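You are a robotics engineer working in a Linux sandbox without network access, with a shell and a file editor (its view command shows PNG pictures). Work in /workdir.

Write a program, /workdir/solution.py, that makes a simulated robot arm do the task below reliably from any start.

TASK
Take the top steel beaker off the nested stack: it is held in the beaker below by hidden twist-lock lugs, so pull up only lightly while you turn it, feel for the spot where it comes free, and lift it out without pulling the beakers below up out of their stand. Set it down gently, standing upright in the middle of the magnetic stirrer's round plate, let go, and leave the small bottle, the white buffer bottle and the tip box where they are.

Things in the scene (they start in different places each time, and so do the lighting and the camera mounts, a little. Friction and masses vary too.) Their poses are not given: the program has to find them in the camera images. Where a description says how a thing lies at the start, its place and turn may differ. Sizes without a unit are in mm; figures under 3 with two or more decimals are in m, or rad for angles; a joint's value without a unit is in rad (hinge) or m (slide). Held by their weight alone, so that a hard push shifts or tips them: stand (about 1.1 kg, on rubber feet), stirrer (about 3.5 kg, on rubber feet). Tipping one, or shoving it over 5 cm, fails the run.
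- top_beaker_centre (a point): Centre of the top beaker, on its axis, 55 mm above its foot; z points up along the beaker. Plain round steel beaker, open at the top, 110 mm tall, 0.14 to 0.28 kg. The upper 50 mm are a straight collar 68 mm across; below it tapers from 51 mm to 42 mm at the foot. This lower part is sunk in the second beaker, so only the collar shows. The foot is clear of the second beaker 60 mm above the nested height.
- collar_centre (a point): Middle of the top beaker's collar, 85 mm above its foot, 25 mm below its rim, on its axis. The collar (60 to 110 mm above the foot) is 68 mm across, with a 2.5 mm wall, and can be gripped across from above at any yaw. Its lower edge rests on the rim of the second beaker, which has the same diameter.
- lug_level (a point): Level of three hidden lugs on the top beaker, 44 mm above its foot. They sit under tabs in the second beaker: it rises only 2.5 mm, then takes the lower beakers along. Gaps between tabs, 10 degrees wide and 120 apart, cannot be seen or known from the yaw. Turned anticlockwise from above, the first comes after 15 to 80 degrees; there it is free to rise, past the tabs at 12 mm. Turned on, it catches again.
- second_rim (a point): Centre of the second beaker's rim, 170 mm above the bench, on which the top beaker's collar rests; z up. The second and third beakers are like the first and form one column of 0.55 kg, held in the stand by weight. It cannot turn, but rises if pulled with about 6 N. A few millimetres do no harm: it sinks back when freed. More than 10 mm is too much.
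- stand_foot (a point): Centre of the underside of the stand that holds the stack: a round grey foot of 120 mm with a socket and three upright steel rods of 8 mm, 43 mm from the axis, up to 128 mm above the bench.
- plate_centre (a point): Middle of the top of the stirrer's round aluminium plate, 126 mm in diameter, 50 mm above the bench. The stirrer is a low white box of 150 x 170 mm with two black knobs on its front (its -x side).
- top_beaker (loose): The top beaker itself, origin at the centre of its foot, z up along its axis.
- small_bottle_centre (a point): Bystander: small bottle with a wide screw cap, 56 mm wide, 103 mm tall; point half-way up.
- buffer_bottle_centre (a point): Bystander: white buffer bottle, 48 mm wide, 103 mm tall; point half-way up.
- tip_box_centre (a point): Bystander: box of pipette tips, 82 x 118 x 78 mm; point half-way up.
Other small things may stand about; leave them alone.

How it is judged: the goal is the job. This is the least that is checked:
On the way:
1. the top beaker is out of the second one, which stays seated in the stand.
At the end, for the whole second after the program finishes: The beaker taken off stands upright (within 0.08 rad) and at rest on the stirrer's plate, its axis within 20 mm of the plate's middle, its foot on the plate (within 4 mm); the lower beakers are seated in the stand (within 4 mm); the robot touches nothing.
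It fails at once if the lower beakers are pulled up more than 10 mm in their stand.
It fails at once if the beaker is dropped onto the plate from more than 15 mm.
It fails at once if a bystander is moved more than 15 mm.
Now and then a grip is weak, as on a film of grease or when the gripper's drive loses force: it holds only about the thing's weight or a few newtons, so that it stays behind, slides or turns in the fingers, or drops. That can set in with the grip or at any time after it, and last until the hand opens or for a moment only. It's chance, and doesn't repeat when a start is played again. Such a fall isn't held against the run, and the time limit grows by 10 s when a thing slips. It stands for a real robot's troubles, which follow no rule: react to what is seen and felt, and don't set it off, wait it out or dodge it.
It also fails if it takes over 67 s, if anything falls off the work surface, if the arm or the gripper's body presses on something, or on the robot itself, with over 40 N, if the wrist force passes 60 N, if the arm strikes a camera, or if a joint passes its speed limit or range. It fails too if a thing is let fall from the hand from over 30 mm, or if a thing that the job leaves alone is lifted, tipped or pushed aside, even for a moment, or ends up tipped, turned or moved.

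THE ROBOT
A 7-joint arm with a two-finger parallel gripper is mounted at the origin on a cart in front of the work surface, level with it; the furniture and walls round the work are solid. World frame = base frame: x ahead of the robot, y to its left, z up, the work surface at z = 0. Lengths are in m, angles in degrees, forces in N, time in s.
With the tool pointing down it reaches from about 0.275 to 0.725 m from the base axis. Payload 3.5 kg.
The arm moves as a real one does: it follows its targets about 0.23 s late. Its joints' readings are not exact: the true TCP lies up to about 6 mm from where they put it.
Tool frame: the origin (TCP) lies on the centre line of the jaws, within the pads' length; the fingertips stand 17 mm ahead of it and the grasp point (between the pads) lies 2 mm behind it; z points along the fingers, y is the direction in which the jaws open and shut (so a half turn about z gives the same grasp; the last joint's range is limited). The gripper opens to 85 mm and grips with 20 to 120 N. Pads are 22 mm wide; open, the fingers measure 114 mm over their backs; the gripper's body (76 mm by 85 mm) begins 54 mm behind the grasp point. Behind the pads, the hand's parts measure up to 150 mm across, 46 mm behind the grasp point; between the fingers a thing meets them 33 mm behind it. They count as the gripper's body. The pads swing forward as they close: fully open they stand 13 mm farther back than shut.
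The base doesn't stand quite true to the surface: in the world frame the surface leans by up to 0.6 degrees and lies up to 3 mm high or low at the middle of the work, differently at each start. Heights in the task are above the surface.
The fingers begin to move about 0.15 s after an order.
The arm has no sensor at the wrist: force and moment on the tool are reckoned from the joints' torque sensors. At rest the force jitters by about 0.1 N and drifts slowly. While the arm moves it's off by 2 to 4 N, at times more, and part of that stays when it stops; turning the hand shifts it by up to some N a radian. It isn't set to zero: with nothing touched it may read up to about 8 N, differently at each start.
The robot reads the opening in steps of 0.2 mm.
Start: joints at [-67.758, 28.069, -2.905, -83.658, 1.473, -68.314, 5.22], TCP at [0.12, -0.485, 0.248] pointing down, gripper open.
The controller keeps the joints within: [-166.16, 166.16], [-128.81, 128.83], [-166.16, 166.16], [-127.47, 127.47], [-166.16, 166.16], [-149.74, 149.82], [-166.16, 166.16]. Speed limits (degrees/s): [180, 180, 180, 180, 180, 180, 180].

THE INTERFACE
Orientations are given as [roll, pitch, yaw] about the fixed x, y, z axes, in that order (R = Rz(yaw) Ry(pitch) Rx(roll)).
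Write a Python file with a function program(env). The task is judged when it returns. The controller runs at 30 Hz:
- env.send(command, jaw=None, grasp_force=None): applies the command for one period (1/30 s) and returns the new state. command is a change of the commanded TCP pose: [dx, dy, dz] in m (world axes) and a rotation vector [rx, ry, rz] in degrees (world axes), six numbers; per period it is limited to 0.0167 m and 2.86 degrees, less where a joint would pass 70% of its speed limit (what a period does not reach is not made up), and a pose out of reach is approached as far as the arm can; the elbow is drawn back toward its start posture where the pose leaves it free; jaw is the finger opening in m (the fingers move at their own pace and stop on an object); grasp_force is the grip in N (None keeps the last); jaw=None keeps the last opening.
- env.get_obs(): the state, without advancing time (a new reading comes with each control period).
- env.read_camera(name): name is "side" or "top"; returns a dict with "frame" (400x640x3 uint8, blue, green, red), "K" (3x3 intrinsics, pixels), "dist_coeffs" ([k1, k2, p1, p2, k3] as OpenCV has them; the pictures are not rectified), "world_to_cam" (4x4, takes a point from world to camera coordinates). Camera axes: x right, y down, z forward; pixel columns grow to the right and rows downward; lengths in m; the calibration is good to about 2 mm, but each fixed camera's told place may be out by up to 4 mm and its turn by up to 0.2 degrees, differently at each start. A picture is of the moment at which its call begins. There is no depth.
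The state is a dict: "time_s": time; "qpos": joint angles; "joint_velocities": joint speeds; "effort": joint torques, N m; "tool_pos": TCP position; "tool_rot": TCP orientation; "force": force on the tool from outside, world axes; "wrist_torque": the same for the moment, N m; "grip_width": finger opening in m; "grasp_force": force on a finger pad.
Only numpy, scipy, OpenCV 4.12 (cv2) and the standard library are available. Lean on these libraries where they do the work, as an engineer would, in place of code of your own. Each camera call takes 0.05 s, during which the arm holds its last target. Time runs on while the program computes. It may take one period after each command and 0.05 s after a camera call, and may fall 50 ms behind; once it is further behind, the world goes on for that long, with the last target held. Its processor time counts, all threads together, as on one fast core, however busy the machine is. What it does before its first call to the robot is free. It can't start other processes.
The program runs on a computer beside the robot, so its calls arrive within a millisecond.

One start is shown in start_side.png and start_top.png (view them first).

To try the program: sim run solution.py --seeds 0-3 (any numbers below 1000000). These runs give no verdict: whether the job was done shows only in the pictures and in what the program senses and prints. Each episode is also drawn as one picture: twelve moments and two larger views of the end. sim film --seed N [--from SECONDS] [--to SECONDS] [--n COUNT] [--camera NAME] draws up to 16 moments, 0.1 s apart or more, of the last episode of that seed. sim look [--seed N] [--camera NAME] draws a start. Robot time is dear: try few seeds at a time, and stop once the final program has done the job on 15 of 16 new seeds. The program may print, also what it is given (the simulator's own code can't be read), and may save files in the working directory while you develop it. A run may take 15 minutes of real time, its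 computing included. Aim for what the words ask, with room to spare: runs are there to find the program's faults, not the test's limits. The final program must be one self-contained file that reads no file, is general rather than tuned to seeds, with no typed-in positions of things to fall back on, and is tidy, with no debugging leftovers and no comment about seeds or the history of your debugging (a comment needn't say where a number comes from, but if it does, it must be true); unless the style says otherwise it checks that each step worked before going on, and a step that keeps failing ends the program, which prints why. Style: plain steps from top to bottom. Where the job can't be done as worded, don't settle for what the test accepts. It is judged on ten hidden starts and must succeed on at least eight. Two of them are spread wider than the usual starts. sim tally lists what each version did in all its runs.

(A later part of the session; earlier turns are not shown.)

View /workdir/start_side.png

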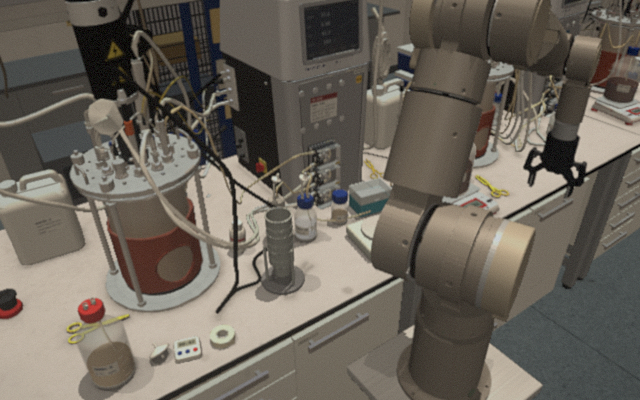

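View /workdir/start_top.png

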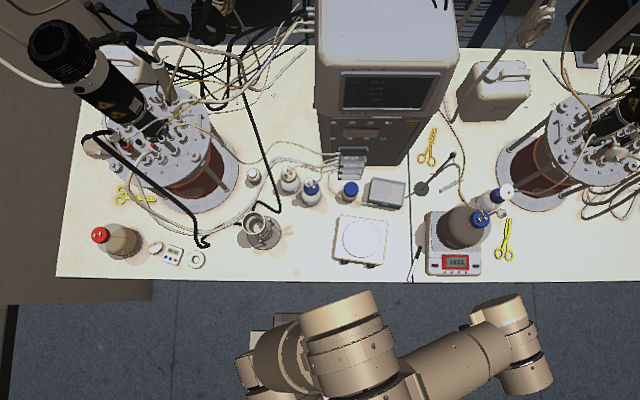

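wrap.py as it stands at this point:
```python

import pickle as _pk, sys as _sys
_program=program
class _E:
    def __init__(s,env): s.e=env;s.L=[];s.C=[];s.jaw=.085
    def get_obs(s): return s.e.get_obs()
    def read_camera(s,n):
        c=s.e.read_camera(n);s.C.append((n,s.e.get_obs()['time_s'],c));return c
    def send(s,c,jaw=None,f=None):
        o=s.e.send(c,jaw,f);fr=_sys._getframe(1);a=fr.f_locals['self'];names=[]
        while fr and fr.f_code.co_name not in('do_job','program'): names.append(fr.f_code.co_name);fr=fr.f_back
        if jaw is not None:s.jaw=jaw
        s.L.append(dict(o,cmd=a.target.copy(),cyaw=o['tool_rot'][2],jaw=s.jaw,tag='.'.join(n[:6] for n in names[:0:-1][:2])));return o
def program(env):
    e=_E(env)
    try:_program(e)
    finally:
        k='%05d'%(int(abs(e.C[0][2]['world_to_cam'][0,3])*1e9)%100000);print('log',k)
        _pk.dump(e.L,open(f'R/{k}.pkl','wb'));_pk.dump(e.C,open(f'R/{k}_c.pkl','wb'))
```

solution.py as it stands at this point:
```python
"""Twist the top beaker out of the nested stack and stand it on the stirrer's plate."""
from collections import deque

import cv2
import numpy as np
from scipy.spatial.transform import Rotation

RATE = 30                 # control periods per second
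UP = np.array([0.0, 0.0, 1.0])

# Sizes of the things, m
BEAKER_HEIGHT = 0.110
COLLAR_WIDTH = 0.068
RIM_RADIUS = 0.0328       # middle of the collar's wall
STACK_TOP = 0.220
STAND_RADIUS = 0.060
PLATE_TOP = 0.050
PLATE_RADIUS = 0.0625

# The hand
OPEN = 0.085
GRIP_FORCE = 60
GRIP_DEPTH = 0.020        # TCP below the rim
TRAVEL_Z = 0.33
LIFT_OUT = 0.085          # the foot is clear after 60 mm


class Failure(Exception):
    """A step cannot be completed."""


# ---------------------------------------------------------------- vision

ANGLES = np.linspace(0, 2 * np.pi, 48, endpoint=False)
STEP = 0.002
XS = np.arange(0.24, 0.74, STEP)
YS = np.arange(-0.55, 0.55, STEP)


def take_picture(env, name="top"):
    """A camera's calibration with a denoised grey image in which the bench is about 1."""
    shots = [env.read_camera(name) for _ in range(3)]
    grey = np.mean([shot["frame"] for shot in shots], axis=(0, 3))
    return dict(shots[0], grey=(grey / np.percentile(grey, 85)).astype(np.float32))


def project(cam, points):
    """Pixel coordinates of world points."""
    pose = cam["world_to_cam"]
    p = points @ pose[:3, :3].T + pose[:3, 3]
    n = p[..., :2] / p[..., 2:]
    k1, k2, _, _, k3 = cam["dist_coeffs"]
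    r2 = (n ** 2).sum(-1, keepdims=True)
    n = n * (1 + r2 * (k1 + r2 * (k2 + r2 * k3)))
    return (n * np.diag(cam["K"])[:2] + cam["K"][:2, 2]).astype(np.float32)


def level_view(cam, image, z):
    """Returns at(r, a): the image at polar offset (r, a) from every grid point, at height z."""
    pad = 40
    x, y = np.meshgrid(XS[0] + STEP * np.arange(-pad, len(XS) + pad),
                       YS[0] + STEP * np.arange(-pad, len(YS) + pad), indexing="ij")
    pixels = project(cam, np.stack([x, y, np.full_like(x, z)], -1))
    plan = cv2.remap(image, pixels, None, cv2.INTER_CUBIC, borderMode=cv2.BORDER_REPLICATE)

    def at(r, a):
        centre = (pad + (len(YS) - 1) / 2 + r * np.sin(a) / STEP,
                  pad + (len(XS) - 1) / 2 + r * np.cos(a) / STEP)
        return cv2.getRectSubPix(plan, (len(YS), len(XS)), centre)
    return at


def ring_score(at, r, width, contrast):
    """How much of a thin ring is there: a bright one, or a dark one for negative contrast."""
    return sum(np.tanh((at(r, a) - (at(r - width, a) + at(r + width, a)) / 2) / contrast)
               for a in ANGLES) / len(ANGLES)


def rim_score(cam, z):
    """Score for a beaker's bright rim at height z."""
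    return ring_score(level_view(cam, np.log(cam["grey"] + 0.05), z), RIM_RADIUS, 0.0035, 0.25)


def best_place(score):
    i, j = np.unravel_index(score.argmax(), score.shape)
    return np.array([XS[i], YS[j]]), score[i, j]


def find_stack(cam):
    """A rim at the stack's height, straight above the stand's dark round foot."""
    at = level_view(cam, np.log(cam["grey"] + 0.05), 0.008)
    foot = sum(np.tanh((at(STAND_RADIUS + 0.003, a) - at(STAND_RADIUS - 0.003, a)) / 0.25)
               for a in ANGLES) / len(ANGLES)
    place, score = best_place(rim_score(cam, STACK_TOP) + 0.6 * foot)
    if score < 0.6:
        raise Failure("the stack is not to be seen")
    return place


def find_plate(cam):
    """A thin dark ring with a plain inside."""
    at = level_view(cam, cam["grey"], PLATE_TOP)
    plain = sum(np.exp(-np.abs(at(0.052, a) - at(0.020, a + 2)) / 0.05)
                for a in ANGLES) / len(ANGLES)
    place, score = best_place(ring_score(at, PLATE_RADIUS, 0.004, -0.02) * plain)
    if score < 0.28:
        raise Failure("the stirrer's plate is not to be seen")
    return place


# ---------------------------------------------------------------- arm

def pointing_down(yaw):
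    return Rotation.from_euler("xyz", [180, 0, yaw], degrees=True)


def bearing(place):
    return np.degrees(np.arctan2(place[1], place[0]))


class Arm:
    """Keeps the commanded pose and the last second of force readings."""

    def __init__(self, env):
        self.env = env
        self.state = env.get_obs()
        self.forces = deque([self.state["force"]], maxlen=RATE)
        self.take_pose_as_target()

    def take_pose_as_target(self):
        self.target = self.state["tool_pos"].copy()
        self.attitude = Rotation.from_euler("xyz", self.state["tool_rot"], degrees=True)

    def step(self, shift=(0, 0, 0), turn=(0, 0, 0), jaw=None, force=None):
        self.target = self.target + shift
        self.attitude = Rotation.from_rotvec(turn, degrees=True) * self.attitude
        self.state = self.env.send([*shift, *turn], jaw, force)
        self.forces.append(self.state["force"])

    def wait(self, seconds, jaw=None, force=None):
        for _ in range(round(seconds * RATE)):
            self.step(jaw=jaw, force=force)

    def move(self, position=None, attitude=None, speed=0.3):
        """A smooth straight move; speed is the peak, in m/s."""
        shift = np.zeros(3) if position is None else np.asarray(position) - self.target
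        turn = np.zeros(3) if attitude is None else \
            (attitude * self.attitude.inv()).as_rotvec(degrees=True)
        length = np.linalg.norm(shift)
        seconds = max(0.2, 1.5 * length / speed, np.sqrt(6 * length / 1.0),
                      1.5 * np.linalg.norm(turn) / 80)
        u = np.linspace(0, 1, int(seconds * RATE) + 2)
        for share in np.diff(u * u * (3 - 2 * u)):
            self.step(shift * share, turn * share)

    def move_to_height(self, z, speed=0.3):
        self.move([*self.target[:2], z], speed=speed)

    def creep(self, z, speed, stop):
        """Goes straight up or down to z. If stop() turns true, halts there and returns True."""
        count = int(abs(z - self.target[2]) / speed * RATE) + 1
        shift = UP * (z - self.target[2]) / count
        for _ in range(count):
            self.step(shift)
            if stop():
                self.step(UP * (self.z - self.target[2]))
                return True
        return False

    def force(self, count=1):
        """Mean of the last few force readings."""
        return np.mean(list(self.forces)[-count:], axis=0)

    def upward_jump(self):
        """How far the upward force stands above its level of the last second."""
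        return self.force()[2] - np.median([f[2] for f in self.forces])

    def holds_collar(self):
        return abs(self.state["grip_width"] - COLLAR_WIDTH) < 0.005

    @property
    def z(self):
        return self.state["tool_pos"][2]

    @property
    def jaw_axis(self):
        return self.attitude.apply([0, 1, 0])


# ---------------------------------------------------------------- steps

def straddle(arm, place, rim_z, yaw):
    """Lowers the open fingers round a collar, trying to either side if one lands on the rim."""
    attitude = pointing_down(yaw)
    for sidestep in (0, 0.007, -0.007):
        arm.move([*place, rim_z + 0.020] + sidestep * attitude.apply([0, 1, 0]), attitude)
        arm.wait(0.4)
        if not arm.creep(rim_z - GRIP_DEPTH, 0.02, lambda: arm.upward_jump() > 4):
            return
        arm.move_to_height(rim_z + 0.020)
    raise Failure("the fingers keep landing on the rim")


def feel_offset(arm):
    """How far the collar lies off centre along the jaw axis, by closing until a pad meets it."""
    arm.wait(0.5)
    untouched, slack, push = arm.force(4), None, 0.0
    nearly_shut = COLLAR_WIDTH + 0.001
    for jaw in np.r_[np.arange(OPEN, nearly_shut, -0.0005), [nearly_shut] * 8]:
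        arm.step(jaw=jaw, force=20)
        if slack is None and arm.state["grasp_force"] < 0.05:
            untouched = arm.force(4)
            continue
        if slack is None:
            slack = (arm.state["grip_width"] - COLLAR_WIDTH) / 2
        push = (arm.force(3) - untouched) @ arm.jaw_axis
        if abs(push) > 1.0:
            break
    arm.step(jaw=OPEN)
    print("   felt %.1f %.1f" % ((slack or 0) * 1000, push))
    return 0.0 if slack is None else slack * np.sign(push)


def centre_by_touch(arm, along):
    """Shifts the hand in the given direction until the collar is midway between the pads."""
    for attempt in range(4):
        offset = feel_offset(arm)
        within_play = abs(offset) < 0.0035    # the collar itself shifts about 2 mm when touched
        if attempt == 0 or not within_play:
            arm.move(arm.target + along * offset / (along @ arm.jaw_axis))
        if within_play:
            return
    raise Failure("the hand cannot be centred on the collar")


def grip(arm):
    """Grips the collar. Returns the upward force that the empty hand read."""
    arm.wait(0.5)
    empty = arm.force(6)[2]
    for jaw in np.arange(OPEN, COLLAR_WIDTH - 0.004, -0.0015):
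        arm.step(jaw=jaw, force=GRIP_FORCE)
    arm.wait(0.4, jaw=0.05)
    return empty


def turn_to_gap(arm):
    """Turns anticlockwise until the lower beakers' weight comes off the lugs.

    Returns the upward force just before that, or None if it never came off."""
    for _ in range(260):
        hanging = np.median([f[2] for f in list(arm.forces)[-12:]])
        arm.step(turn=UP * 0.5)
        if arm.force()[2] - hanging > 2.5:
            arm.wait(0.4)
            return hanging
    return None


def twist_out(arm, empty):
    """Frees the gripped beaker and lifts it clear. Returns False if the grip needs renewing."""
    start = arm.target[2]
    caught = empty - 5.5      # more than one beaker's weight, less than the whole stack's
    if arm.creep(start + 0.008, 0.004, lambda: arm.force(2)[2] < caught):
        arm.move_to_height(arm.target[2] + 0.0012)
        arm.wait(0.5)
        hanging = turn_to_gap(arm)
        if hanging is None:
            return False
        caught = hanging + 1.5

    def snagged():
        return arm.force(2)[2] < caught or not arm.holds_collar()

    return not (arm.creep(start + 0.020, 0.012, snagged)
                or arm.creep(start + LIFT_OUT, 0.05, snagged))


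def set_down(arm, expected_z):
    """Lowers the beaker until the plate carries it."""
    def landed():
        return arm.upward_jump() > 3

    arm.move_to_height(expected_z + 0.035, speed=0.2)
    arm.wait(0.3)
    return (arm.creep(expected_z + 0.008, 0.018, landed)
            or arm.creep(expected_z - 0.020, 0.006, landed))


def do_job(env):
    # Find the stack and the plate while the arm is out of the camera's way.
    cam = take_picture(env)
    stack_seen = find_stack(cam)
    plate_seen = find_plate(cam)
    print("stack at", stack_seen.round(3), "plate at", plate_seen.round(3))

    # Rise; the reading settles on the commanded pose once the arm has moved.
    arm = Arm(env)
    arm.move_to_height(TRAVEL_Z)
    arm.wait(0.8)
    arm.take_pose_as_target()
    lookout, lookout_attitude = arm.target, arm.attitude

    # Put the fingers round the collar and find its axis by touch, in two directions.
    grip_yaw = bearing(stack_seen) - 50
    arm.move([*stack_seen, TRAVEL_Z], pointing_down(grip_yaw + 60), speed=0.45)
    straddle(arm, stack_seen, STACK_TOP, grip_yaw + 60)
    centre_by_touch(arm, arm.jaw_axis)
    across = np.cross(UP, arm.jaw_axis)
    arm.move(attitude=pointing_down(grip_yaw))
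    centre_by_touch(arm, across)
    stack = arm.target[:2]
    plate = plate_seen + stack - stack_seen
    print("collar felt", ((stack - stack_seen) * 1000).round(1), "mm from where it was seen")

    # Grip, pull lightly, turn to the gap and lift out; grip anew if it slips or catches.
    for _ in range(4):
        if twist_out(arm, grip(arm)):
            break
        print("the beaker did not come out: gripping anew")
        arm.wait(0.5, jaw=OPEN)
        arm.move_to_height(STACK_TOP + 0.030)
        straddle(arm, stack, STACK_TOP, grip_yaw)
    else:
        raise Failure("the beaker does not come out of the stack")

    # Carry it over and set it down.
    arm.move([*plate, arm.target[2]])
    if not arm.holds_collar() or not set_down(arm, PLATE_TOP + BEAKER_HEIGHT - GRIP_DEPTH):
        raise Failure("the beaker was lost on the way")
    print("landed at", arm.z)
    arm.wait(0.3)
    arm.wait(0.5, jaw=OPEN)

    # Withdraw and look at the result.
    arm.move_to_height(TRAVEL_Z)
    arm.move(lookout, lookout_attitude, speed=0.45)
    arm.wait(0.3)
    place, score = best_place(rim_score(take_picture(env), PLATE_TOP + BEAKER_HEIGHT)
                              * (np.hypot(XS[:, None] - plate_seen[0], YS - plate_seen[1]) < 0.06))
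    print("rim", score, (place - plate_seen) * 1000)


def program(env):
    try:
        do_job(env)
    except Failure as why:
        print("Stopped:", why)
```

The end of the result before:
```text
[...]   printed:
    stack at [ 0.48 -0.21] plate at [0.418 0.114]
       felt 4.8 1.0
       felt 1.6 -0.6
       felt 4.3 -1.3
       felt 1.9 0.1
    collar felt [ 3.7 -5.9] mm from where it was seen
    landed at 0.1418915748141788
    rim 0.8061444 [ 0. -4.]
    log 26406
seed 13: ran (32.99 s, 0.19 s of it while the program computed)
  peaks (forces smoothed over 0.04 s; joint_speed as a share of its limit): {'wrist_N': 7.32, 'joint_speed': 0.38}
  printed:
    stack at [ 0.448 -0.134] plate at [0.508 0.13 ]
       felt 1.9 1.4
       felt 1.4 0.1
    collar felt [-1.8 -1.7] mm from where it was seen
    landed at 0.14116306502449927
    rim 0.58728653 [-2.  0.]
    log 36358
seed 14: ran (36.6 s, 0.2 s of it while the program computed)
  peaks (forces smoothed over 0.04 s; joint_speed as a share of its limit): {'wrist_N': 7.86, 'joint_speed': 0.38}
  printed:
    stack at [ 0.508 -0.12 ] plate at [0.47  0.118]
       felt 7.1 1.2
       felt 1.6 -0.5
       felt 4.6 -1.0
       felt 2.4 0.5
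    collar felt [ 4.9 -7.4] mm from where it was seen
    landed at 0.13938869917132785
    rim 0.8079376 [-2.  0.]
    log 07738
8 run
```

```bash
cd /workdir; cat > an.py <<'E'
import pickle,numpy as np,sys,solution as S
for k in sys.argv[1:]:
    L=pickle.load(open(f'R/{k}.pkl','rb'));T=np.array([l['tag'] for l in L]);F=np.array([l['force'] for l in L]);Z=np.array([l['tool_pos'][2] for l in L])*1e3;Y=np.array([l['tool_rot'][2] for l in L])
    g=[i for i,t in enumerate(T) if t.endswith('grip') or t=='grip'][0];e=F[g-6:g].mean(0)
    tw=np.array([i for i,t in enumerate(T) if 'turn_t' in t]);cr=np.array([i for i,t in enumerate(T) if 'twist_.creep' in t])
    c1=cr[cr<tw[0]];c2=cr[cr>tw[-1]];on=c1[F[c1,2]<e[2]-4.5][0];rel=tw[-13]
    h=np.median(F[rel-12:rel,2]);noise=max(F[i,2]-np.median(F[i-12:i,2]) for i in tw[:-16])
    sd=np.array([i for i,t in enumerate(T) if 'set_do.creep' in t]);st=np.array([i for i,t in enumerate(T) if 'stradd.creep' in t])
    j=lambda I:max(F[i,2]-np.median(F[i-29:i+1,2]) for i in I)
    print(k,'hang %.1f->%.1f lift %.1f-%.1f turn %.0f over %.1f noise %.1f step %.1f liftmargin %.1f strad %.1f setnoise %.1f land %.1f minpad %.0f'%(e[2]-F[tw[0],2],e[2]-h,Z[tw[:-13]].min()-Z[on],Z[tw].max()-Z[on],Y[rel]-Y[tw[0]],Y[c2[5]]-Y[rel],noise,F[tw[-3:],2].mean()-h,F[c2,2].min()-h,j(st),j(sd[:-5]),F[sd[-1]:sd[-1]+9,2].max()-F[sd[-20],2],min(l['grasp_force'] for l in L[c1[0]:sd[-1]])),end=' ')
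    C=pickle.load(open(f'R/{k}_c.pkl','rb'))
    def pic(cs):
        g=np.mean([c[2]['frame'] for c in cs],axis=(0,3));return dict(cs[0][2],grey=(g/np.percentile(g,85)).astype('f4'))
    a,b=pic(C[:3]),pic(C[-3:]);s=S.find_stack(a);d=np.hypot(S.XS[:,None]-s[0],S.YS-s[1]);p=S.find_plate(a);dp=np.hypot(S.XS[:,None]-p[0],S.YS-p[1])
    print('rim@stack %.2f->%.2f'%(S.rim_score(a,.22)[d<.003].max(),S.rim_score(b,.22)[d<.003].max()),'clutter %.2f'%S.rim_score(b,.11)[(d>.07)&(dp>.07)].max())
E
python3 an.py 82941 82652 61564 72287 17748 26406 36358 07738 21083 38068 49512 93887 67934 64932
```

```text
82941 hang 8.8->9.1 lift 1.3-2.0 turn 42 over 3.3 noise 1.3 step 6.0 liftmargin 4.3 strad 1.5 setnoise 1.8 land 14.7 minpad 66 rim@stack 0.90->0.25 clutter 0.49
82652 hang 7.9->6.0 lift 1.3-2.1 turn 31 over 3.3 noise 1.0 step 4.8 liftmargin 3.1 strad 0.7 setnoise 0.6 land 10.8 minpad 66 rim@stack 0.90->0.10 clutter 0.44
61564 hang 7.4->5.9 lift 1.4-2.1 turn 62 over 3.3 noise 2.1 step 4.2 liftmargin 3.1 strad 1.0 setnoise 1.8 land 11.6 minpad 66 rim@stack 0.84->0.23 clutter 0.41
72287 hang 10.0->8.5 lift 1.3-2.1 turn 55 over 3.3 noise 1.9 step 6.0 liftmargin 3.6 strad 1.2 setnoise 0.7 land 8.8 minpad 13 rim@stack 0.65->0.10 clutter 0.39
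17748 hang 7.2->6.3 lift 1.4-2.2 turn 31 over 3.3 noise 1.1 step 4.7 liftmargin 2.7 strad 1.0 setnoise 2.8 land 10.8 minpad 67 rim@stack 0.90->0.33 clutter 0.45
26406 hang 9.3->8.5 lift 1.3-2.2 turn 34 over 3.2 noise 1.6 step 4.3 liftmargin 3.0 strad 0.9 setnoise 1.1 land 11.4 minpad 21 rim@stack 0.85->0.21 clutter 0.44
36358 hang 8.1->5.6 lift 1.4-2.0 turn 44 over 3.3 noise 1.2 step 3.9 liftmargin 2.8 strad 1.1 setnoise 1.5 land 8.7 minpad 66 rim@stack 0.84->0.17 clutter 0.37
07738 hang 7.6->6.2 lift 1.4-2.2 turn 52 over 3.3 noise 1.5 step 4.3 liftmargin 2.7 strad 1.6 setnoise 1.0 land 9.9 minpad 67 rim@stack 0.85->0.11 clutter 0.39
21083 hang 6.1->6.0 lift 1.3-2.3 turn 65 over 3.3 noise 1.3 step 5.0 liftmargin 3.0 strad 0.8 setnoise 1.2 land 12.4 minpad 67 rim@stack 0.94->0.08 clutter 0.42
38068 hang 8.4->7.9 lift 1.3-2.0 turn 72 over 3.3 noise 1.6 step 6.0 liftmargin 4.2 strad 1.1 setnoise 1.5 land 11.9 minpad 67 rim@stack 0.75->0.10 clutter 0.37
49512 hang 8.4->7.5 lift 1.2-2.2 turn 56 over 3.3 noise 1.2 step 5.3 liftmargin 3.0 strad 1.8 setnoise 0.9 land 9.7 minpad 67 rim@stack 0.80->0.07 clutter 0.39
93887 hang 8.3->8.7 lift 1.9-2.7 turn 53 over 3.3 noise 1.6 step 4.4 liftmargin 3.7 strad 1.1 setnoise 1.3 land 10.8 minpad 67 rim@stack 0.85->0.25 clutter 0.41
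67934 hang 8.3->6.8 lift 1.8-2.6 turn 48 over 3.3 noise 1.3 step 6.2 liftmargin 4.3 strad 1.3 setnoise 0.6 land 10.2 minpad 66 rim@stack 0.81->0.16 clutter 0.40
64932 hang 8.2->7.5 lift 2.0-3.0 turn 58 over 3.3 noise 1.2 step 4.7 liftmargin 3.6 strad 1.3 setnoise 2.1 land 12.0 minpad 67 rim@stack 0.85->0.10 clutter 0.42
```

```bash
cd /workdir; python3 - <<'E'
import pickle,numpy as np
np.set_printoptions(precision=1,suppress=True,linewidth=220)
for k in "82941 82652 61564 72287 17748 26406 36358 07738 21083 38068 49512 93887 67934 64932".split():
    L=pickle.load(open(f'R/{k}.pkl','rb'));T=np.array([l['tag'] for l in L]);F=np.array([l['force'][2] for l in L])
    g=[i for i,t in enumerate(T) if t=='grip'][0];e=F[g-6:g].mean(0)
    c=[i for i,t in enumerate(T) if 'twist_.creep' in t][0]
    tw=[i for i,t in enumerate(T) if 'turn_t' in t];r=tw[-13]
    print(k,e-F[c+6:c+52:2],F[r-1:r+4]-np.median(F[r-12:r]),[round(l['time_s'],1) for l in L[c:] if 0<l['grasp_force']<50][::4])
E
python3 pl.py R/72287.pkl 11 31
```

View /workdir/m.png

```text
82941 [-3.3 -2.1 -1.   0.3  1.7  3.   3.2  2.9  2.7  3.   2.8  2.9  3.1  3.1  5.7  8.6  8.3  8.5  8.7  8.8  8.6  8.6  8.6] [0.  5.2 5.  5.  5.1] [28.4]
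82652 [-3.2 -2.  -0.6  1.7  1.8  1.8  1.9  1.9  2.   1.9  2.2  2.1  2.1  5.2  7.4  7.6  7.   7.3  7.7  8.   7.8  8.   7.9] [0.3 4.8 4.8 4.3 4.2] [29.6]
61564 [-4.2 -3.  -1.9  0.   1.8  1.7  1.5  1.8  1.6  1.7  1.8  1.5  1.8  2.9  5.6  7.4  7.2  6.9  7.1  7.2  7.3  7.1  7.6] [-1.9  3.3  3.2  3.8  3.8] [30.4]
72287 [0.3 1.4 1.6 1.7 2.2 2.1 2.9 2.7 2.8 3.1 3.4 3.4 3.6 3.9 5.1 6.8 8.8 8.8 9.2 9.9 9.6 9.6 9.9] [0.1 5.2 5.3 5.2 5.2] [14.0, 14.1, 14.3, 14.4]
17748 [-4.4 -2.9 -1.4  0.7  0.6  0.6  0.5  0.8  0.8  0.9  1.   1.   0.9  1.9  6.1  6.5  6.5  6.1  6.2  6.9  6.9  6.9  7.2] [0.5 4.3 5.9 5.1 5.3] [28.1]
26406 [-4.  -2.8 -2.  -0.3  1.1  2.3  2.1  2.5  2.9  3.   3.4  3.7  3.7  3.8  7.5  9.7  9.2  8.6  9.3  9.5  9.3  9.4  9. ] [-0.3  4.3  4.7  4.2  4.3] [23.2]
36358 [-4.6 -3.5 -2.4 -0.6  0.6  0.9  1.1  1.2  0.9  1.4  1.5  1.5  2.   4.   6.3  8.   8.2  8.   8.4  8.2  8.   8.1  8.1] [-1.1  3.8  4.3  4.3  4. ] [27.3]
07738 [-3.5 -2.5 -1.1  0.8  1.5  1.5  1.5  1.4  1.4  1.5  1.4  1.4  1.5  2.8  5.5  6.9  7.   6.5  6.6  7.3  7.4  7.4  7.4] [0.2 4.8 5.2 4.6 5.1] [31.0]
21083 [-9.2 -9.3 -9.1 -9.1 -9.1 -7.  -5.6 -4.3 -1.5  0.7  0.5  0.5  0.4  1.3  3.2  6.2  6.9  6.3  6.1  6.5  6.5  6.4  6.4] [0.2 3.5 5.1 5.3 5.2] [35.0]
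38068 [-2.9 -1.8 -0.5  1.3  1.7  1.5  1.7  2.2  2.3  2.3  2.3  2.3  2.5  5.5  8.3  8.2  8.   8.4  8.5  8.2  8.1  8.3  8.5] [-0.7  4.9  4.9  5.   5.8] [31.7]
49512 [-4.5 -3.4 -2.2 -0.3  1.4  2.6  2.6  2.8  2.8  2.7  3.1  3.2  3.7  3.2  6.   8.2  8.8  8.4  8.7  9.   9.   9.1  8.7] [0.3 5.1 5.3 5.5 5.7] [34.0]
93887 [-3.2 -2.2 -1.2  0.4  1.7  2.7  3.1  3.2  3.4  3.3  3.3  3.2  4.9  6.7  8.6  9.   8.9  8.7  8.2  8.2  8.2  8.3  8.4] [0.3 4.2 5.5 5.6 5.6] [29.2]
67934 [-4.3 -3.1 -2.1 -0.9  0.6  2.4  2.4  2.6  2.5  2.5  2.7  2.9  2.8  3.   5.5  8.4  8.8  8.6  8.8  8.4  8.2  8.2  8.2] [0.1 4.3 5.2 5.2 5.2] [28.1]
64932 [-3.8 -2.9 -1.8 -0.5  1.3  2.4  2.5  2.4  2.3  2.1  2.2  2.4  2.1  4.8  6.6  8.2  7.9  8.2  8.2  8.7  8.4  8.1  8.3] [0.2 4.5 5.5 5.9 5.6] [29.1]
```

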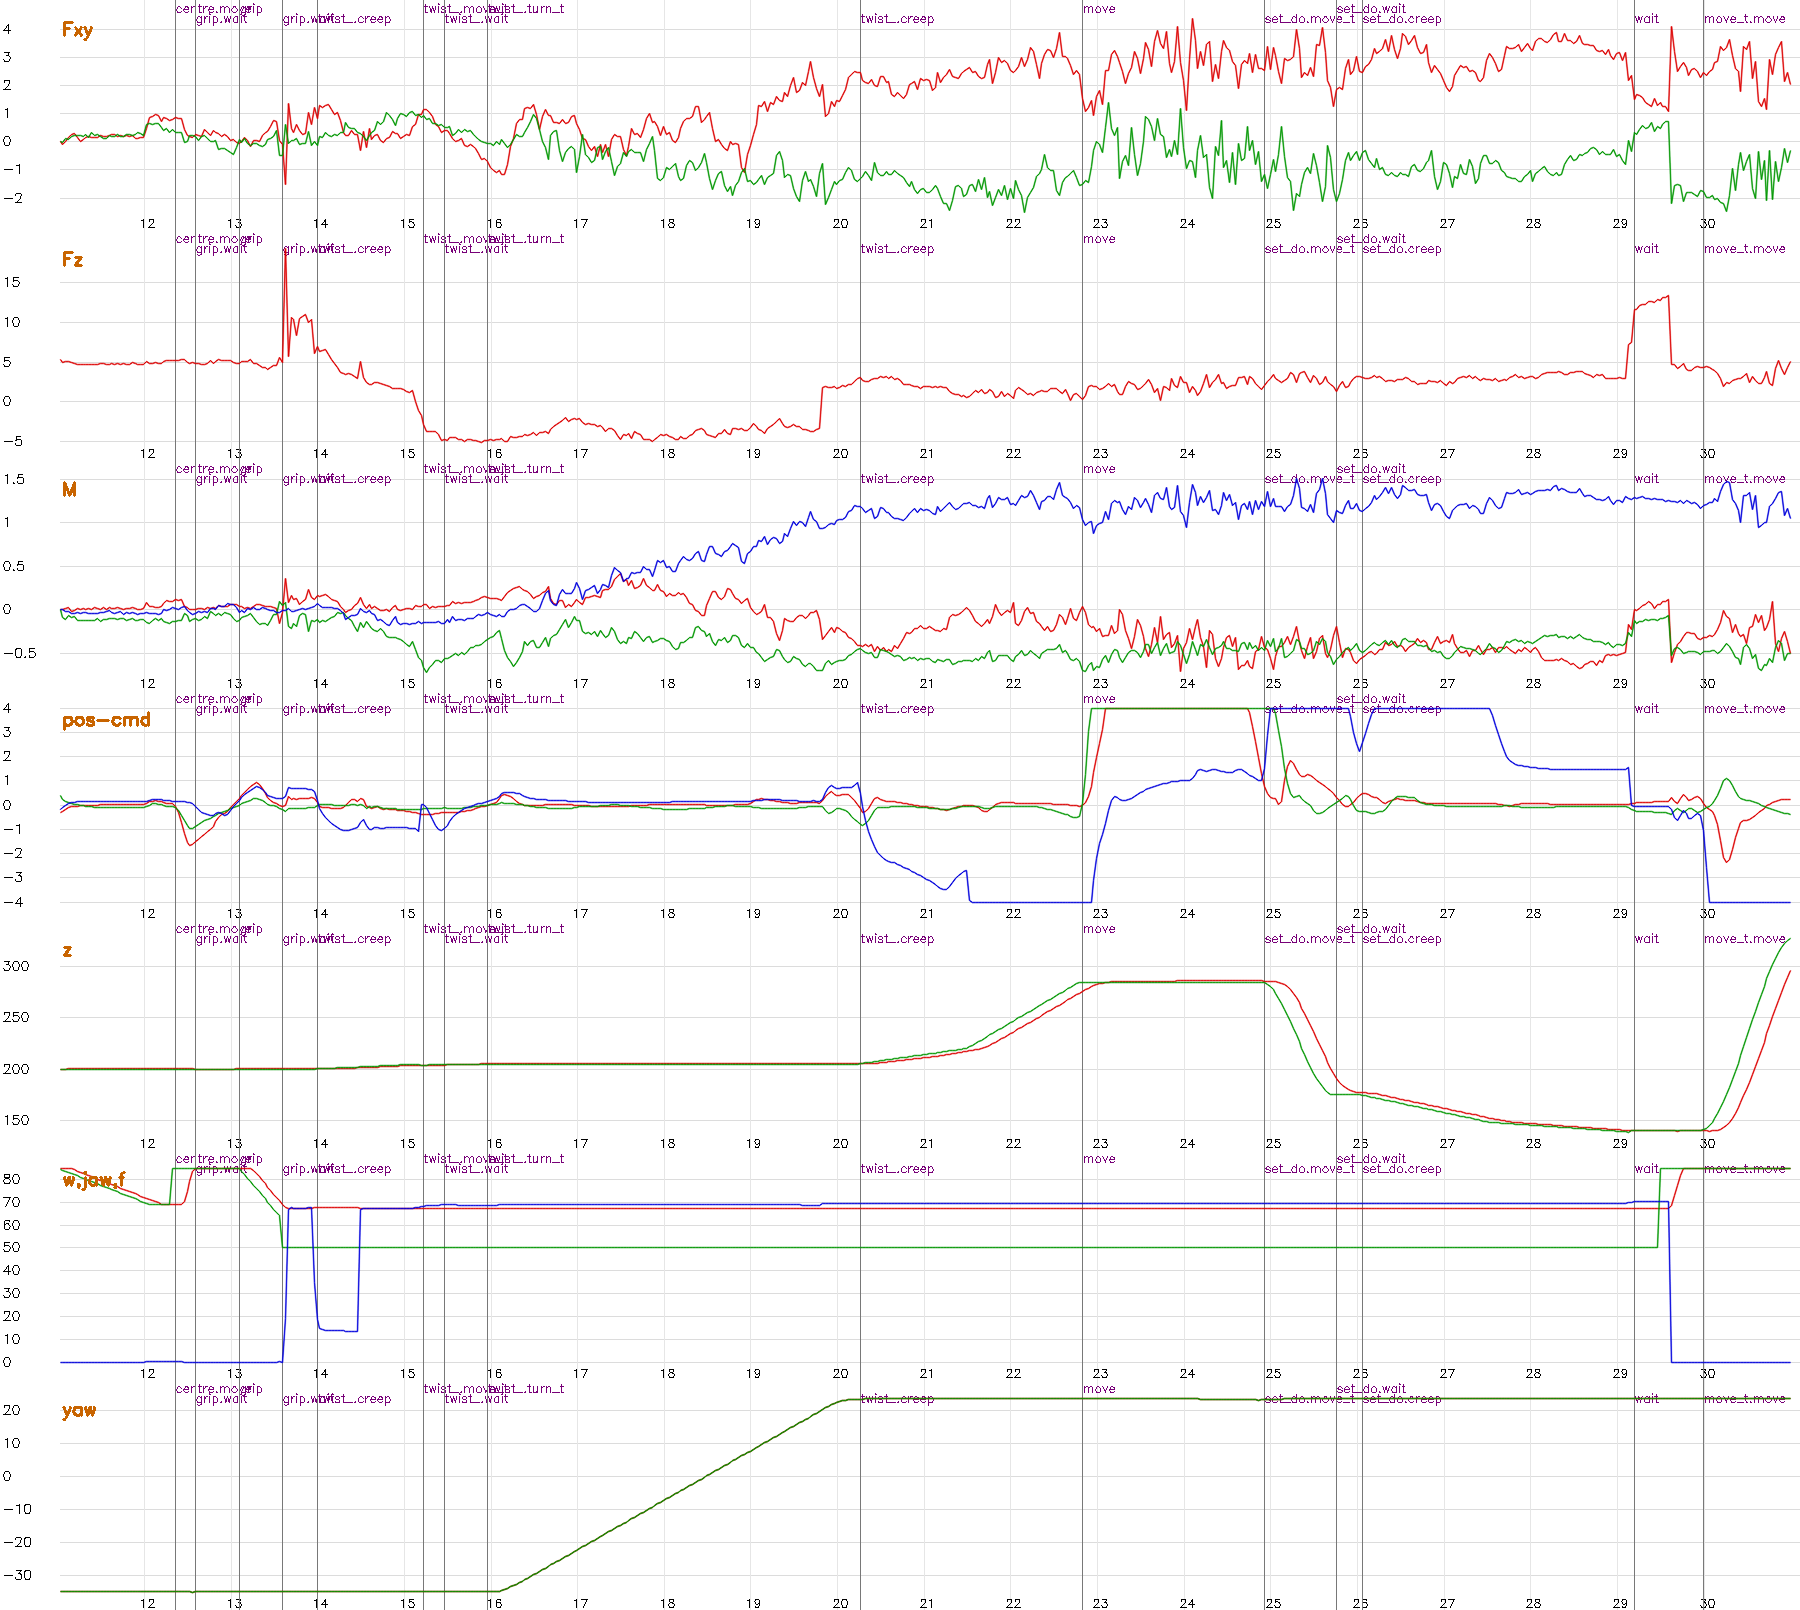

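```bash
cd /workdir; python3 - <<'E'
s=open('solution.py').read()
def rep(a,b):
    global s
    assert s.count(a)==1,a
    s=s.replace(a,b)
rep("LIFT_OUT = 0.085          # the foot is clear after 60 mm","CARRY_Z = 0.295           # the foot clears the stack even if the beaker has slid in the fingers")
rep('''# ---------------------------------------------------------------- arm
''','''def distance_from(place):
    return np.hypot(XS[:, None] - place[0], YS - place[1])


def find_beaker(before, cam, stack, plate):
    """Place and rim height of the top beaker, standing on the stirrer, the bench or the stack."""
    on_stirrer = distance_from(plate) < 0.085
    on_bench = ~on_stirrer & (distance_from(stack) > 0.075)
    for rim_z, region in ((PLATE_TOP + BEAKER_HEIGHT, on_stirrer), (BEAKER_HEIGHT, on_bench)):
        rims = rim_score(cam, rim_z)
        new = rims - rim_score(before, rim_z) > 0.3
        place, score = best_place(rims * (region & new))
        if score > 0.45:
            return place, rim_z
    place, score = best_place(rim_score(cam, STACK_TOP) * (distance_from(stack) < 0.005))
    if score > 0.5:
        return place, STACK_TOP
    raise Failure("the beaker is not standing anywhere in view; it may have fallen over")


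# ---------------------------------------------------------------- arm
''')
rep('''    def move(self, position=None, attitude=None, speed=0.3):
        """A smooth straight move; speed is the peak, in m/s."""''','''    def move(self, position=None, attitude=None, speed=0.3, stop=lambda: False):
        """A smooth straight move, cut short if stop() turns true; speed is the peak, in m/s."""''')
rep('''            self.step(shift * share, turn * share)

    def move_to_height(self, z, speed=0.3):
        self.move([*self.target[:2], z], speed=speed)
''','''            self.step(shift * share, turn * share)
            if stop():
                return

    def move_to_height(self, z, **options):
        self.move([*self.target[:2], z], **options)
''')
rep("np.sqrt(6 * length / 1.0)","np.sqrt(6 * length / ACCELERATION)")
rep("1.5 * np.linalg.norm(turn) / 80)","1.5 * np.linalg.norm(turn) / TURN_SPEED)")
rep("TRAVEL_Z = 0.33\n","ACCELERATION = 1.0        # m/s^2\nTURN_SPEED = 80           # degrees/s\nTRAVEL_Z = 0.33\n")
rep('''    def holds_collar(self):
        return abs(self.state["grip_width"] - COLLAR_WIDTH) < 0.005
''','''    def lost_collar(self):
        return abs(self.state["grip_width"] - COLLAR_WIDTH) > 0.005
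''')
a=s.index('def grip(arm)');b=s.index('def program')
s=s[:a]+'''def reach_collar(arm, place, rim_z, yaw):
    """Puts the fingers round the collar and finds its axis by touch, in two directions."""
    arm.move([*place, TRAVEL_Z], pointing_down(yaw + 60), speed=0.45)
    straddle(arm, place, rim_z, yaw + 60)
    centre_by_touch(arm, arm.jaw_axis)
    across = np.cross(UP, arm.jaw_axis)
    arm.move(attitude=pointing_down(yaw))
    centre_by_touch(arm, across)
    return arm.target[:2]


def grip(arm):
    """Grips the collar. Returns the upward force that the empty hand read."""
    arm.wait(0.5)
    empty = arm.force(6)[2]
    for jaw in np.arange(OPEN, COLLAR_WIDTH - 0.004, -0.0015):
        arm.step(jaw=jaw, force=GRIP_FORCE)
    arm.wait(0.4, jaw=0.05)
    if arm.lost_collar():
        raise Failure("there is no collar between the fingers")
    return empty


def turn_to_gap(arm):
    """Turns anticlockwise until the lower beakers' weight comes off the lugs.

    Returns the upward force just before that, or None if it never came off.
    The arm's lag carries the lugs a few degrees on, toward the middle of the gap."""
    for _ in range(260):
        hanging = np.median([f[2] for f in list(arm.forces)[-12:]])
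        arm.step(turn=UP * 0.5)
        if arm.force()[2] - hanging > 2.8:
            arm.wait(0.4)
            return hanging
    return None


def twist_out(arm, empty):
    """Frees the gripped beaker and lifts it clear. Returns False if the grip needs renewing."""
    def lugs_caught():
        own_weight = np.clip(empty - arm.forces[-12][2], 1.0, 3.0)
        return empty - arm.force(2)[2] > own_weight + 3.3

    # Take up the play. If the lugs catch, let the lower beakers hang about 2 mm up and turn.
    start = arm.target[2]
    limit = empty - 5.5
    if arm.creep(start + 0.008, 0.004, lugs_caught):
        arm.move_to_height(arm.target[2] + 0.0012)
        arm.wait(0.5)
        hanging = turn_to_gap(arm)
        if hanging is None:
            return False
        limit = hanging + 1.5

    # A slip feels just like the gap, so lift slowly for as long as the lugs could still catch.
    def trouble():
        return arm.force(2)[2] < limit or arm.lost_collar()

    if arm.creep(start + 0.035, 0.015, trouble):
        return False
    arm.move_to_height(CARRY_Z, speed=0.12, stop=arm.lost_collar)
    return not arm.lost_collar()


def take_beaker(arm, place, rim_z, yaw):
    """Grips the beaker and lifts it out, gripping anew if it slips or catches again."""
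    for _ in range(4):
        if twist_out(arm, grip(arm)):
            return
        print("The beaker slipped or caught again: gripping anew.")
        arm.wait(0.5, jaw=OPEN)
        straddle(arm, place, rim_z, yaw)
    raise Failure("the beaker does not come free")


def set_down(arm):
    """Lowers the beaker until the plate carries it, or it is no longer in the hand."""
    def landed():
        return arm.upward_jump() > 4 or arm.lost_collar()

    expected_z = PLATE_TOP + BEAKER_HEIGHT - GRIP_DEPTH
    arm.move_to_height(expected_z + 0.035, speed=0.2, stop=arm.lost_collar)
    arm.wait(0.3)
    if arm.creep(expected_z + 0.007, 0.018, landed):
        # It hangs lower than it was gripped, or the force misled: feel again, slowly.
        arm.move_to_height(arm.target[2] + 0.004)
        arm.wait(0.6)
    if not arm.creep(expected_z - 0.025, 0.005, landed):
        raise Failure("the plate was not felt under the beaker")
    if arm.lost_collar():
        print("The beaker slipped out of the hand.")
    print("landed", arm.z)


def do_job(env):
    # Find the stack and the plate while the arm is out of the camera's way.
    first_picture = take_picture(env)
    stack = find_stack(first_picture)
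    plate = find_plate(first_picture)
    print(f"Stack seen at {stack.round(3)}, plate at {plate.round(3)}.")

    # Rise. The reading only settles on the commanded pose once the arm has moved.
    arm = Arm(env)
    arm.move_to_height(TRAVEL_Z)
    arm.wait(0.8)
    arm.take_pose_as_target()
    lookout, lookout_attitude = arm.target, arm.attitude

    beaker, rim_z = stack, STACK_TOP
    camera_to_arm = np.zeros(2)
    for _ in range(2):
        # Where the collar is felt also tells how far the camera and the arm disagree.
        yaw = bearing(beaker) - 50
        collar = reach_collar(arm, beaker + camera_to_arm, rim_z, yaw)
        camera_to_arm = collar - beaker
        print("felt", camera_to_arm * 1000)

        # Twist the beaker out, carry it over, set it down and let go.
        take_beaker(arm, collar, rim_z, yaw)
        arm.move([*(plate + camera_to_arm), CARRY_Z])
        set_down(arm)
        arm.wait(0.2)
        arm.wait(0.5, jaw=OPEN)

        # Withdraw and look. If the beaker stands anywhere else, fetch it from there.
        arm.move_to_height(TRAVEL_Z)
        arm.move(lookout, lookout_attitude, speed=0.45)
        arm.wait(0.3)
        beaker, rim_z = find_beaker(first_picture, take_picture(env), stack, plate)
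        miss = np.linalg.norm(beaker - plate)
        print(f"The beaker stands {miss * 1000:.0f} mm from the middle of the plate.")
        if miss < 0.014:
            return
    raise Failure("the beaker is still not in the middle of the plate")


'''+s[b:]
rep('''    attitude = pointing_down(yaw)
    for sidestep in (0, 0.007, -0.007):
''','''    attitude = pointing_down(yaw)
    for sidestep in (0, 0.007, -0.007):
        arm.move_to_height(max(arm.target[2], rim_z + 0.020))
''')
rep('''            return
        arm.move_to_height(rim_z + 0.020)
    raise Failure("the fingers keep''','''            return
    raise Failure("the fingers keep''')
open('solution.py','w').write(s)

w=open('wrap.py').read()
w=w.replace("o=s.e.send(c,jaw,f);fr=","fr=").replace("        if jaw is not None:s.jaw=jaw\n","""        if jaw is not None:s.jaw=jaw
        if INJ and INJ[0] in names and (INJ[0]!='move' or (len(names)==2 and s.jaw<.06)) and s.n<INJ[1]:s.n+=1
        elif INJ and s.n>=INJ[1] and s.n<INJ[1]+INJ[2]: s.n+=1;jaw=.072
        elif INJ and s.n==INJ[1]+INJ[2]: s.n+=1;jaw=s.jaw
        o=s.e.send(c,jaw,f)
""").replace("s.jaw=.085\n","s.jaw=.085;s.n=0\n",1)
open('wrap.py','w').write("\nINJ=None\n"+w)
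E
cat > inj.sh <<'E'
cat solution.py wrap.py > dev.py; echo "$2" >> dev.py; sim run dev.py --seeds $1
E
sh inj.sh 11 "INJ=('turn_to_gap',25,5)
_fs=find_stack
find_stack=lambda c:_fs(c)+[0,.012]"
sh inj.sh 13 "INJ=('move',28,12)"
sh inj.sh 10 "INJ=('set_down',8,12)"
```

```text
seed 11: ran (45.33 s, 0.33 s of it while the program computed)
  peaks (forces smoothed over 0.04 s; joint_speed as a share of its limit): {'wrist_N': 18.2, 'joint_speed': 0.37}
  printed:
    Stack seen at [0.428 0.086], plate at [ 0.462 -0.24 ].
       felt 7.6 1.2
       felt 1.4 -0.4
       felt 5.3 -1.2
       felt 1.9 0.8
    felt [ 11.05650122 -11.33432641]
    The beaker slipped or caught again: gripping anew.
    landed 0.14196380831082506
    The beaker stands 9 mm from the middle of the plate.
    log 17748
seed 11 drawn, picture: /workdir/pics/film_36_11.png
1 run
seed 13: ran (30.22 s, 0.36 s of it while the program computed)
  peaks (forces smoothed over 0.04 s; joint_speed as a share of its limit): {'wrist_N': 7.26, 'joint_speed': 0.38}
  printed:
    Stack seen at [ 0.448 -0.134], plate at [0.508 0.13 ].
       felt 1.9 1.3
       felt 1.4 0.0
    felt [-1.77253231 -1.66185154]
    The beaker slipped out of the hand.
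    landed 0.28576140125469374
    Stopped: the beaker is not standing anywhere in view; it may have fallen over
    log 36358
seed 13 drawn, picture: /workdir/pics/film_37_13.png
1 run
seed 10: ran (33.06 s, 0.36 s of it while the program computed)
  peaks (forces smoothed over 0.04 s; joint_speed as a share of its limit): {'wrist_N': 7.6, 'joint_speed': 0.38}
  printed:
    Stack seen at [0.51  0.138], plate at [ 0.436 -0.272].
       felt 2.1 1.4
       felt 1.9 -0.4
    felt [ 2.8343987  -0.99508307]
    The beaker slipped out of the hand.
    landed 0.1811057052057803
    Stopped: the beaker is not standing anywhere in view; it may have fallen over
    log 72287
seed 10 drawn, picture: /workdir/pics/film_38_10.png
1 run
```

View /workdir/pics/film_37_13.png

View /workdir/pics/film_38_10.png

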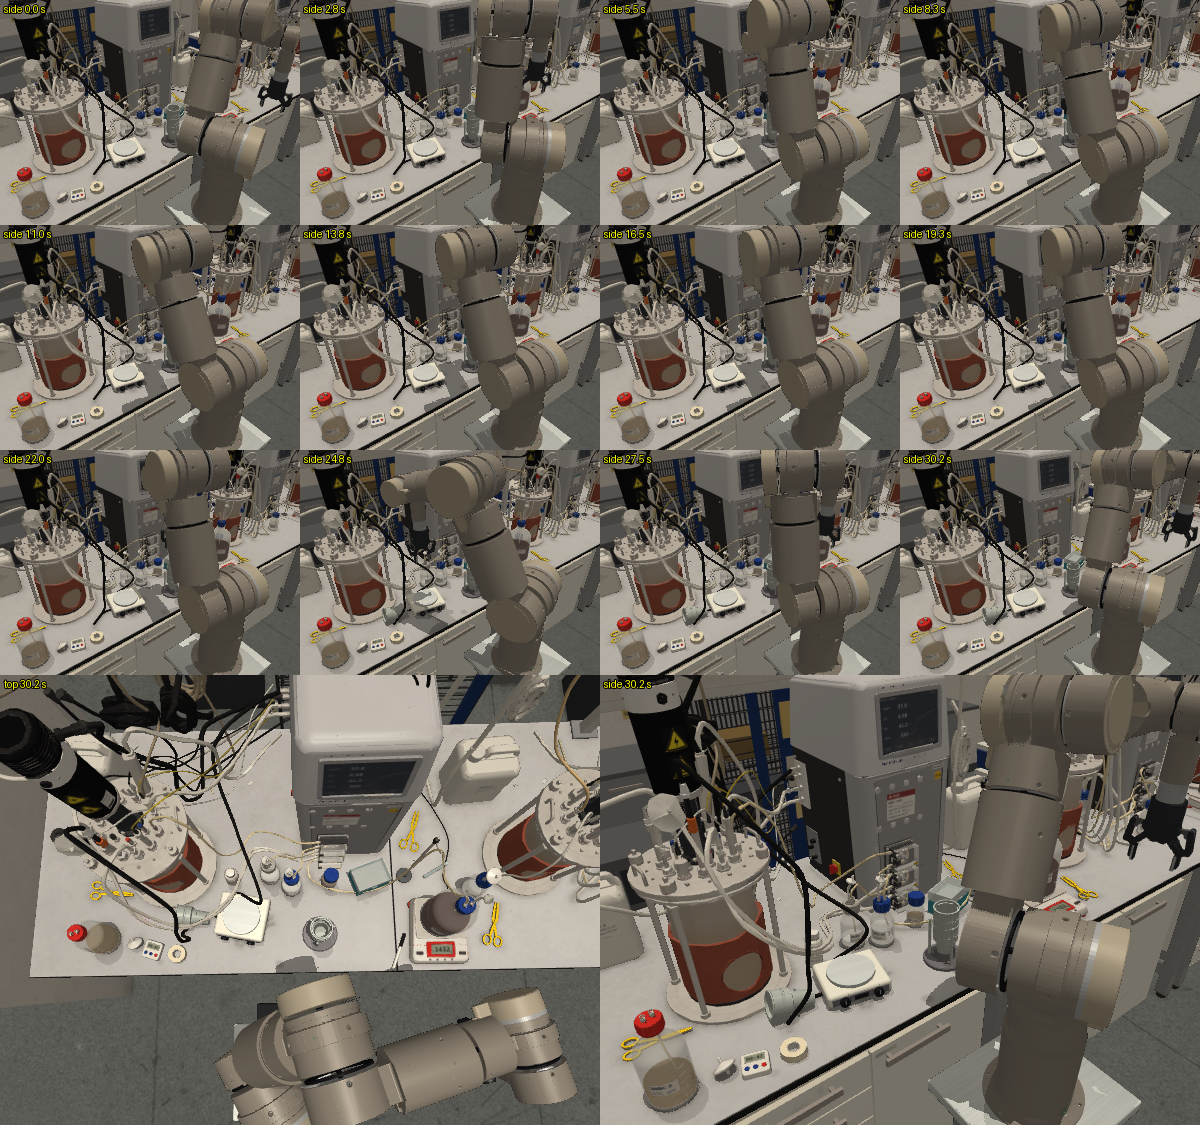

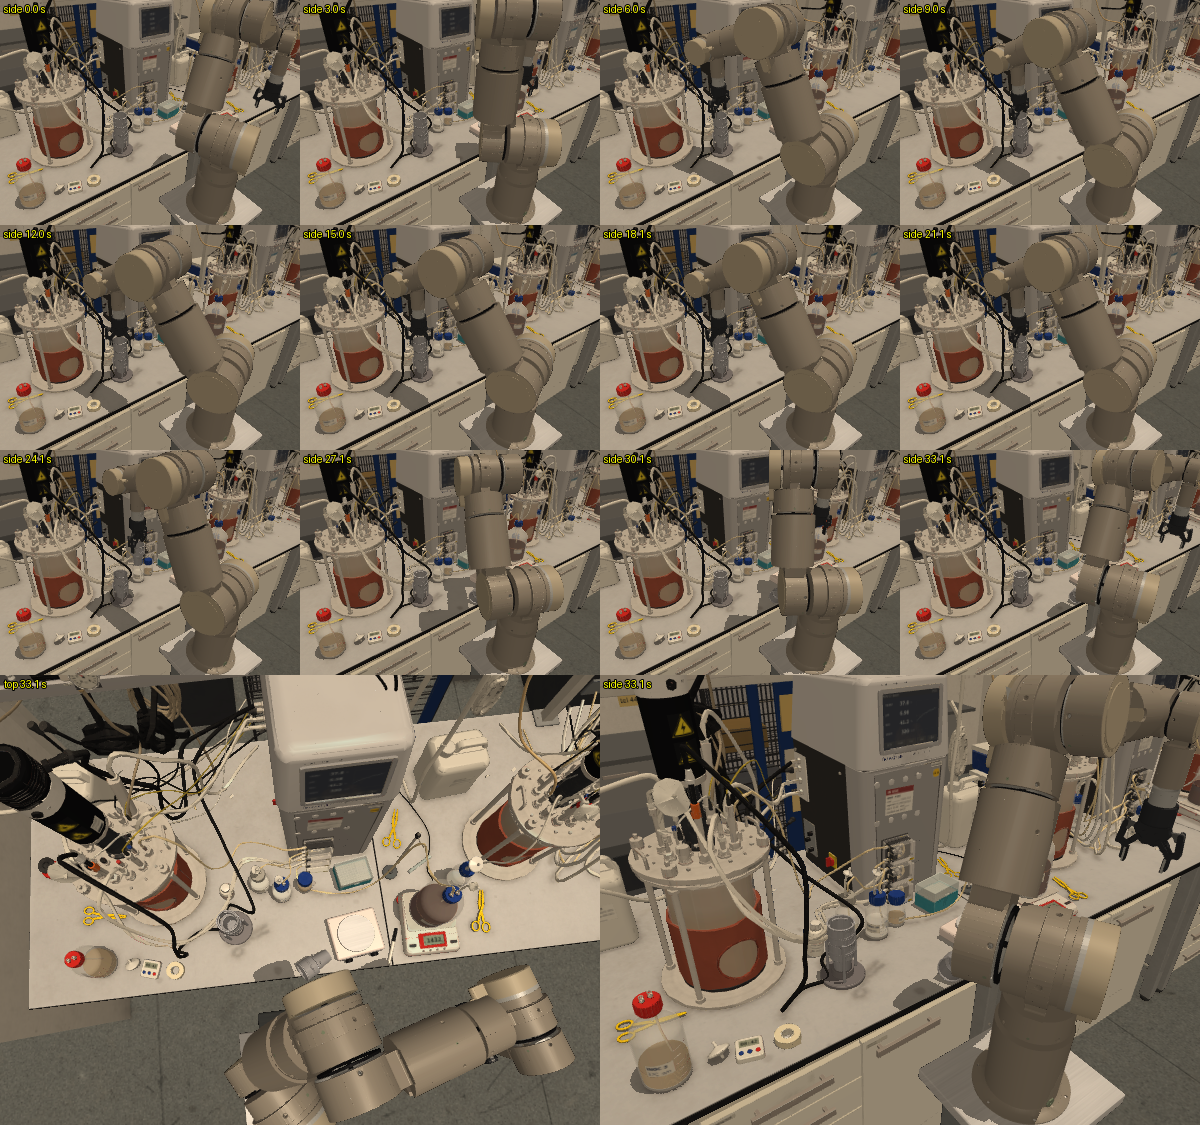

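```bash
cd /workdir; python3 - <<'E'
s=open('solution.py').read()
def rep(a,b):
    global s
    assert s.count(a)==1,a
    s=s.replace(a,b)
rep('''        return arm.force(2)[2] < limit or arm.lost_collar()
''','''        weak = arm.state["grasp_force"] < GRIP_FORCE / 2
        return arm.force(2)[2] < limit or weak or arm.lost_collar()
''')
rep('''        if twist_out(arm, grip(arm)):
            return
        print("The beaker slipped or caught again: gripping anew.")
''','''        empty = grip(arm)
        if twist_out(arm, empty):
            return
        print("The beaker slipped or caught again: putting it back and gripping anew.")
        arm.creep(rim_z - GRIP_DEPTH, 0.015,
                  lambda: arm.force()[2] > empty + 5 or arm.lost_collar())
''')
rep('''    for _ in range(2):
        # Where''','''    while arm.state["time_s"] < LATEST_START:
        # Where''')
rep('''    raise Failure("the beaker is still not in the middle of the plate")''','''    raise Failure("the beaker is not in the middle of the plate, and no time is left to fetch it")''')
rep('''UP = np''','''LATEST_START = 48         # s; after this another round would run out of time
UP = np''')
open('solution.py','w').write(s)
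E
sh inj.sh 13 "INJ=('turn_to_gap',25,75)
_fs=find_stack
find_stack=lambda c:_fs(c)+[0,.011]
_fp=find_plate
find_plate=lambda c:_fp(c)+[0,.011]*np.array(0)"
sh inj.sh 6 "
_sd=set_down;_n=[]
def set_down(arm):
    if not _n: _n.append(1);arm.move(arm.target+[.02,.025,0])
    _sd(arm)"
sh inj.sh 3 "INJ=('twist_out',215,3)"
```

```text
seed 13: ran (44.78 s, 0.21 s of it while the program computed)
  peaks (forces smoothed over 0.04 s; joint_speed as a share of its limit): {'wrist_N': 21.82, 'joint_speed': 0.38}
  printed:
    Stack seen at [ 0.448 -0.123], plate at [0.508 0.13 ].
       felt 7.6 1.3
       felt 0.5 0.0
       felt 2.4 -1.0
    felt [  1.34597608 -14.77297055]
    The beaker slipped or caught again: putting it back and gripping anew.
    landed 0.14069854367988074
    The beaker stands 12 mm from the middle of the plate.
    log 36358
seed 13 drawn, picture: /workdir/pics/film_39_13.png
1 run
seed 6: ran (49.55 s, 0.22 s of it while the program computed)
  peaks (forces smoothed over 0.04 s; joint_speed as a share of its limit): {'wrist_N': 10.16, 'joint_speed': 0.37}
  printed:
    Stack seen at [0.444 0.084], plate at [ 0.418 -0.134].
       felt 2.6 1.1
       felt 2.1 0.0
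    felt [-1.35288247 -3.29444249]
    landed 0.1408221596933243
    The beaker stands 28 mm from the middle of the plate.
       felt 3.6 -0.3
       felt 3.6 0.3
       felt 4.1 -0.3
       felt 4.1 1.0
    Stopped: the hand cannot be centred on the collar
    log 38068
seed 6 drawn, picture: /workdir/pics/film_40_6.png
1 run
seed 3: ran (52.63 s, 0.23 s of it while the program computed)
  peaks (forces smoothed over 0.04 s; joint_speed as a share of its limit): {'wrist_N': 17.8, 'joint_speed': 0.44}
  printed:
    Stack seen at [ 0.488 -0.226], plate at [0.426 0.074].
       felt 1.1 0.1
       felt 2.4 -0.5
    felt [ 2.34316759 -1.76857796]
    The beaker slipped or caught again: putting it back and gripping anew.
    The beaker slipped or caught again: putting it back and gripping anew.
    landed 0.14052312086975788
    The beaker stands 4 mm from the middle of the plate.
    log 67934
seed 3 drawn, picture: /workdir/pics/film_41_3.png
1 run
```

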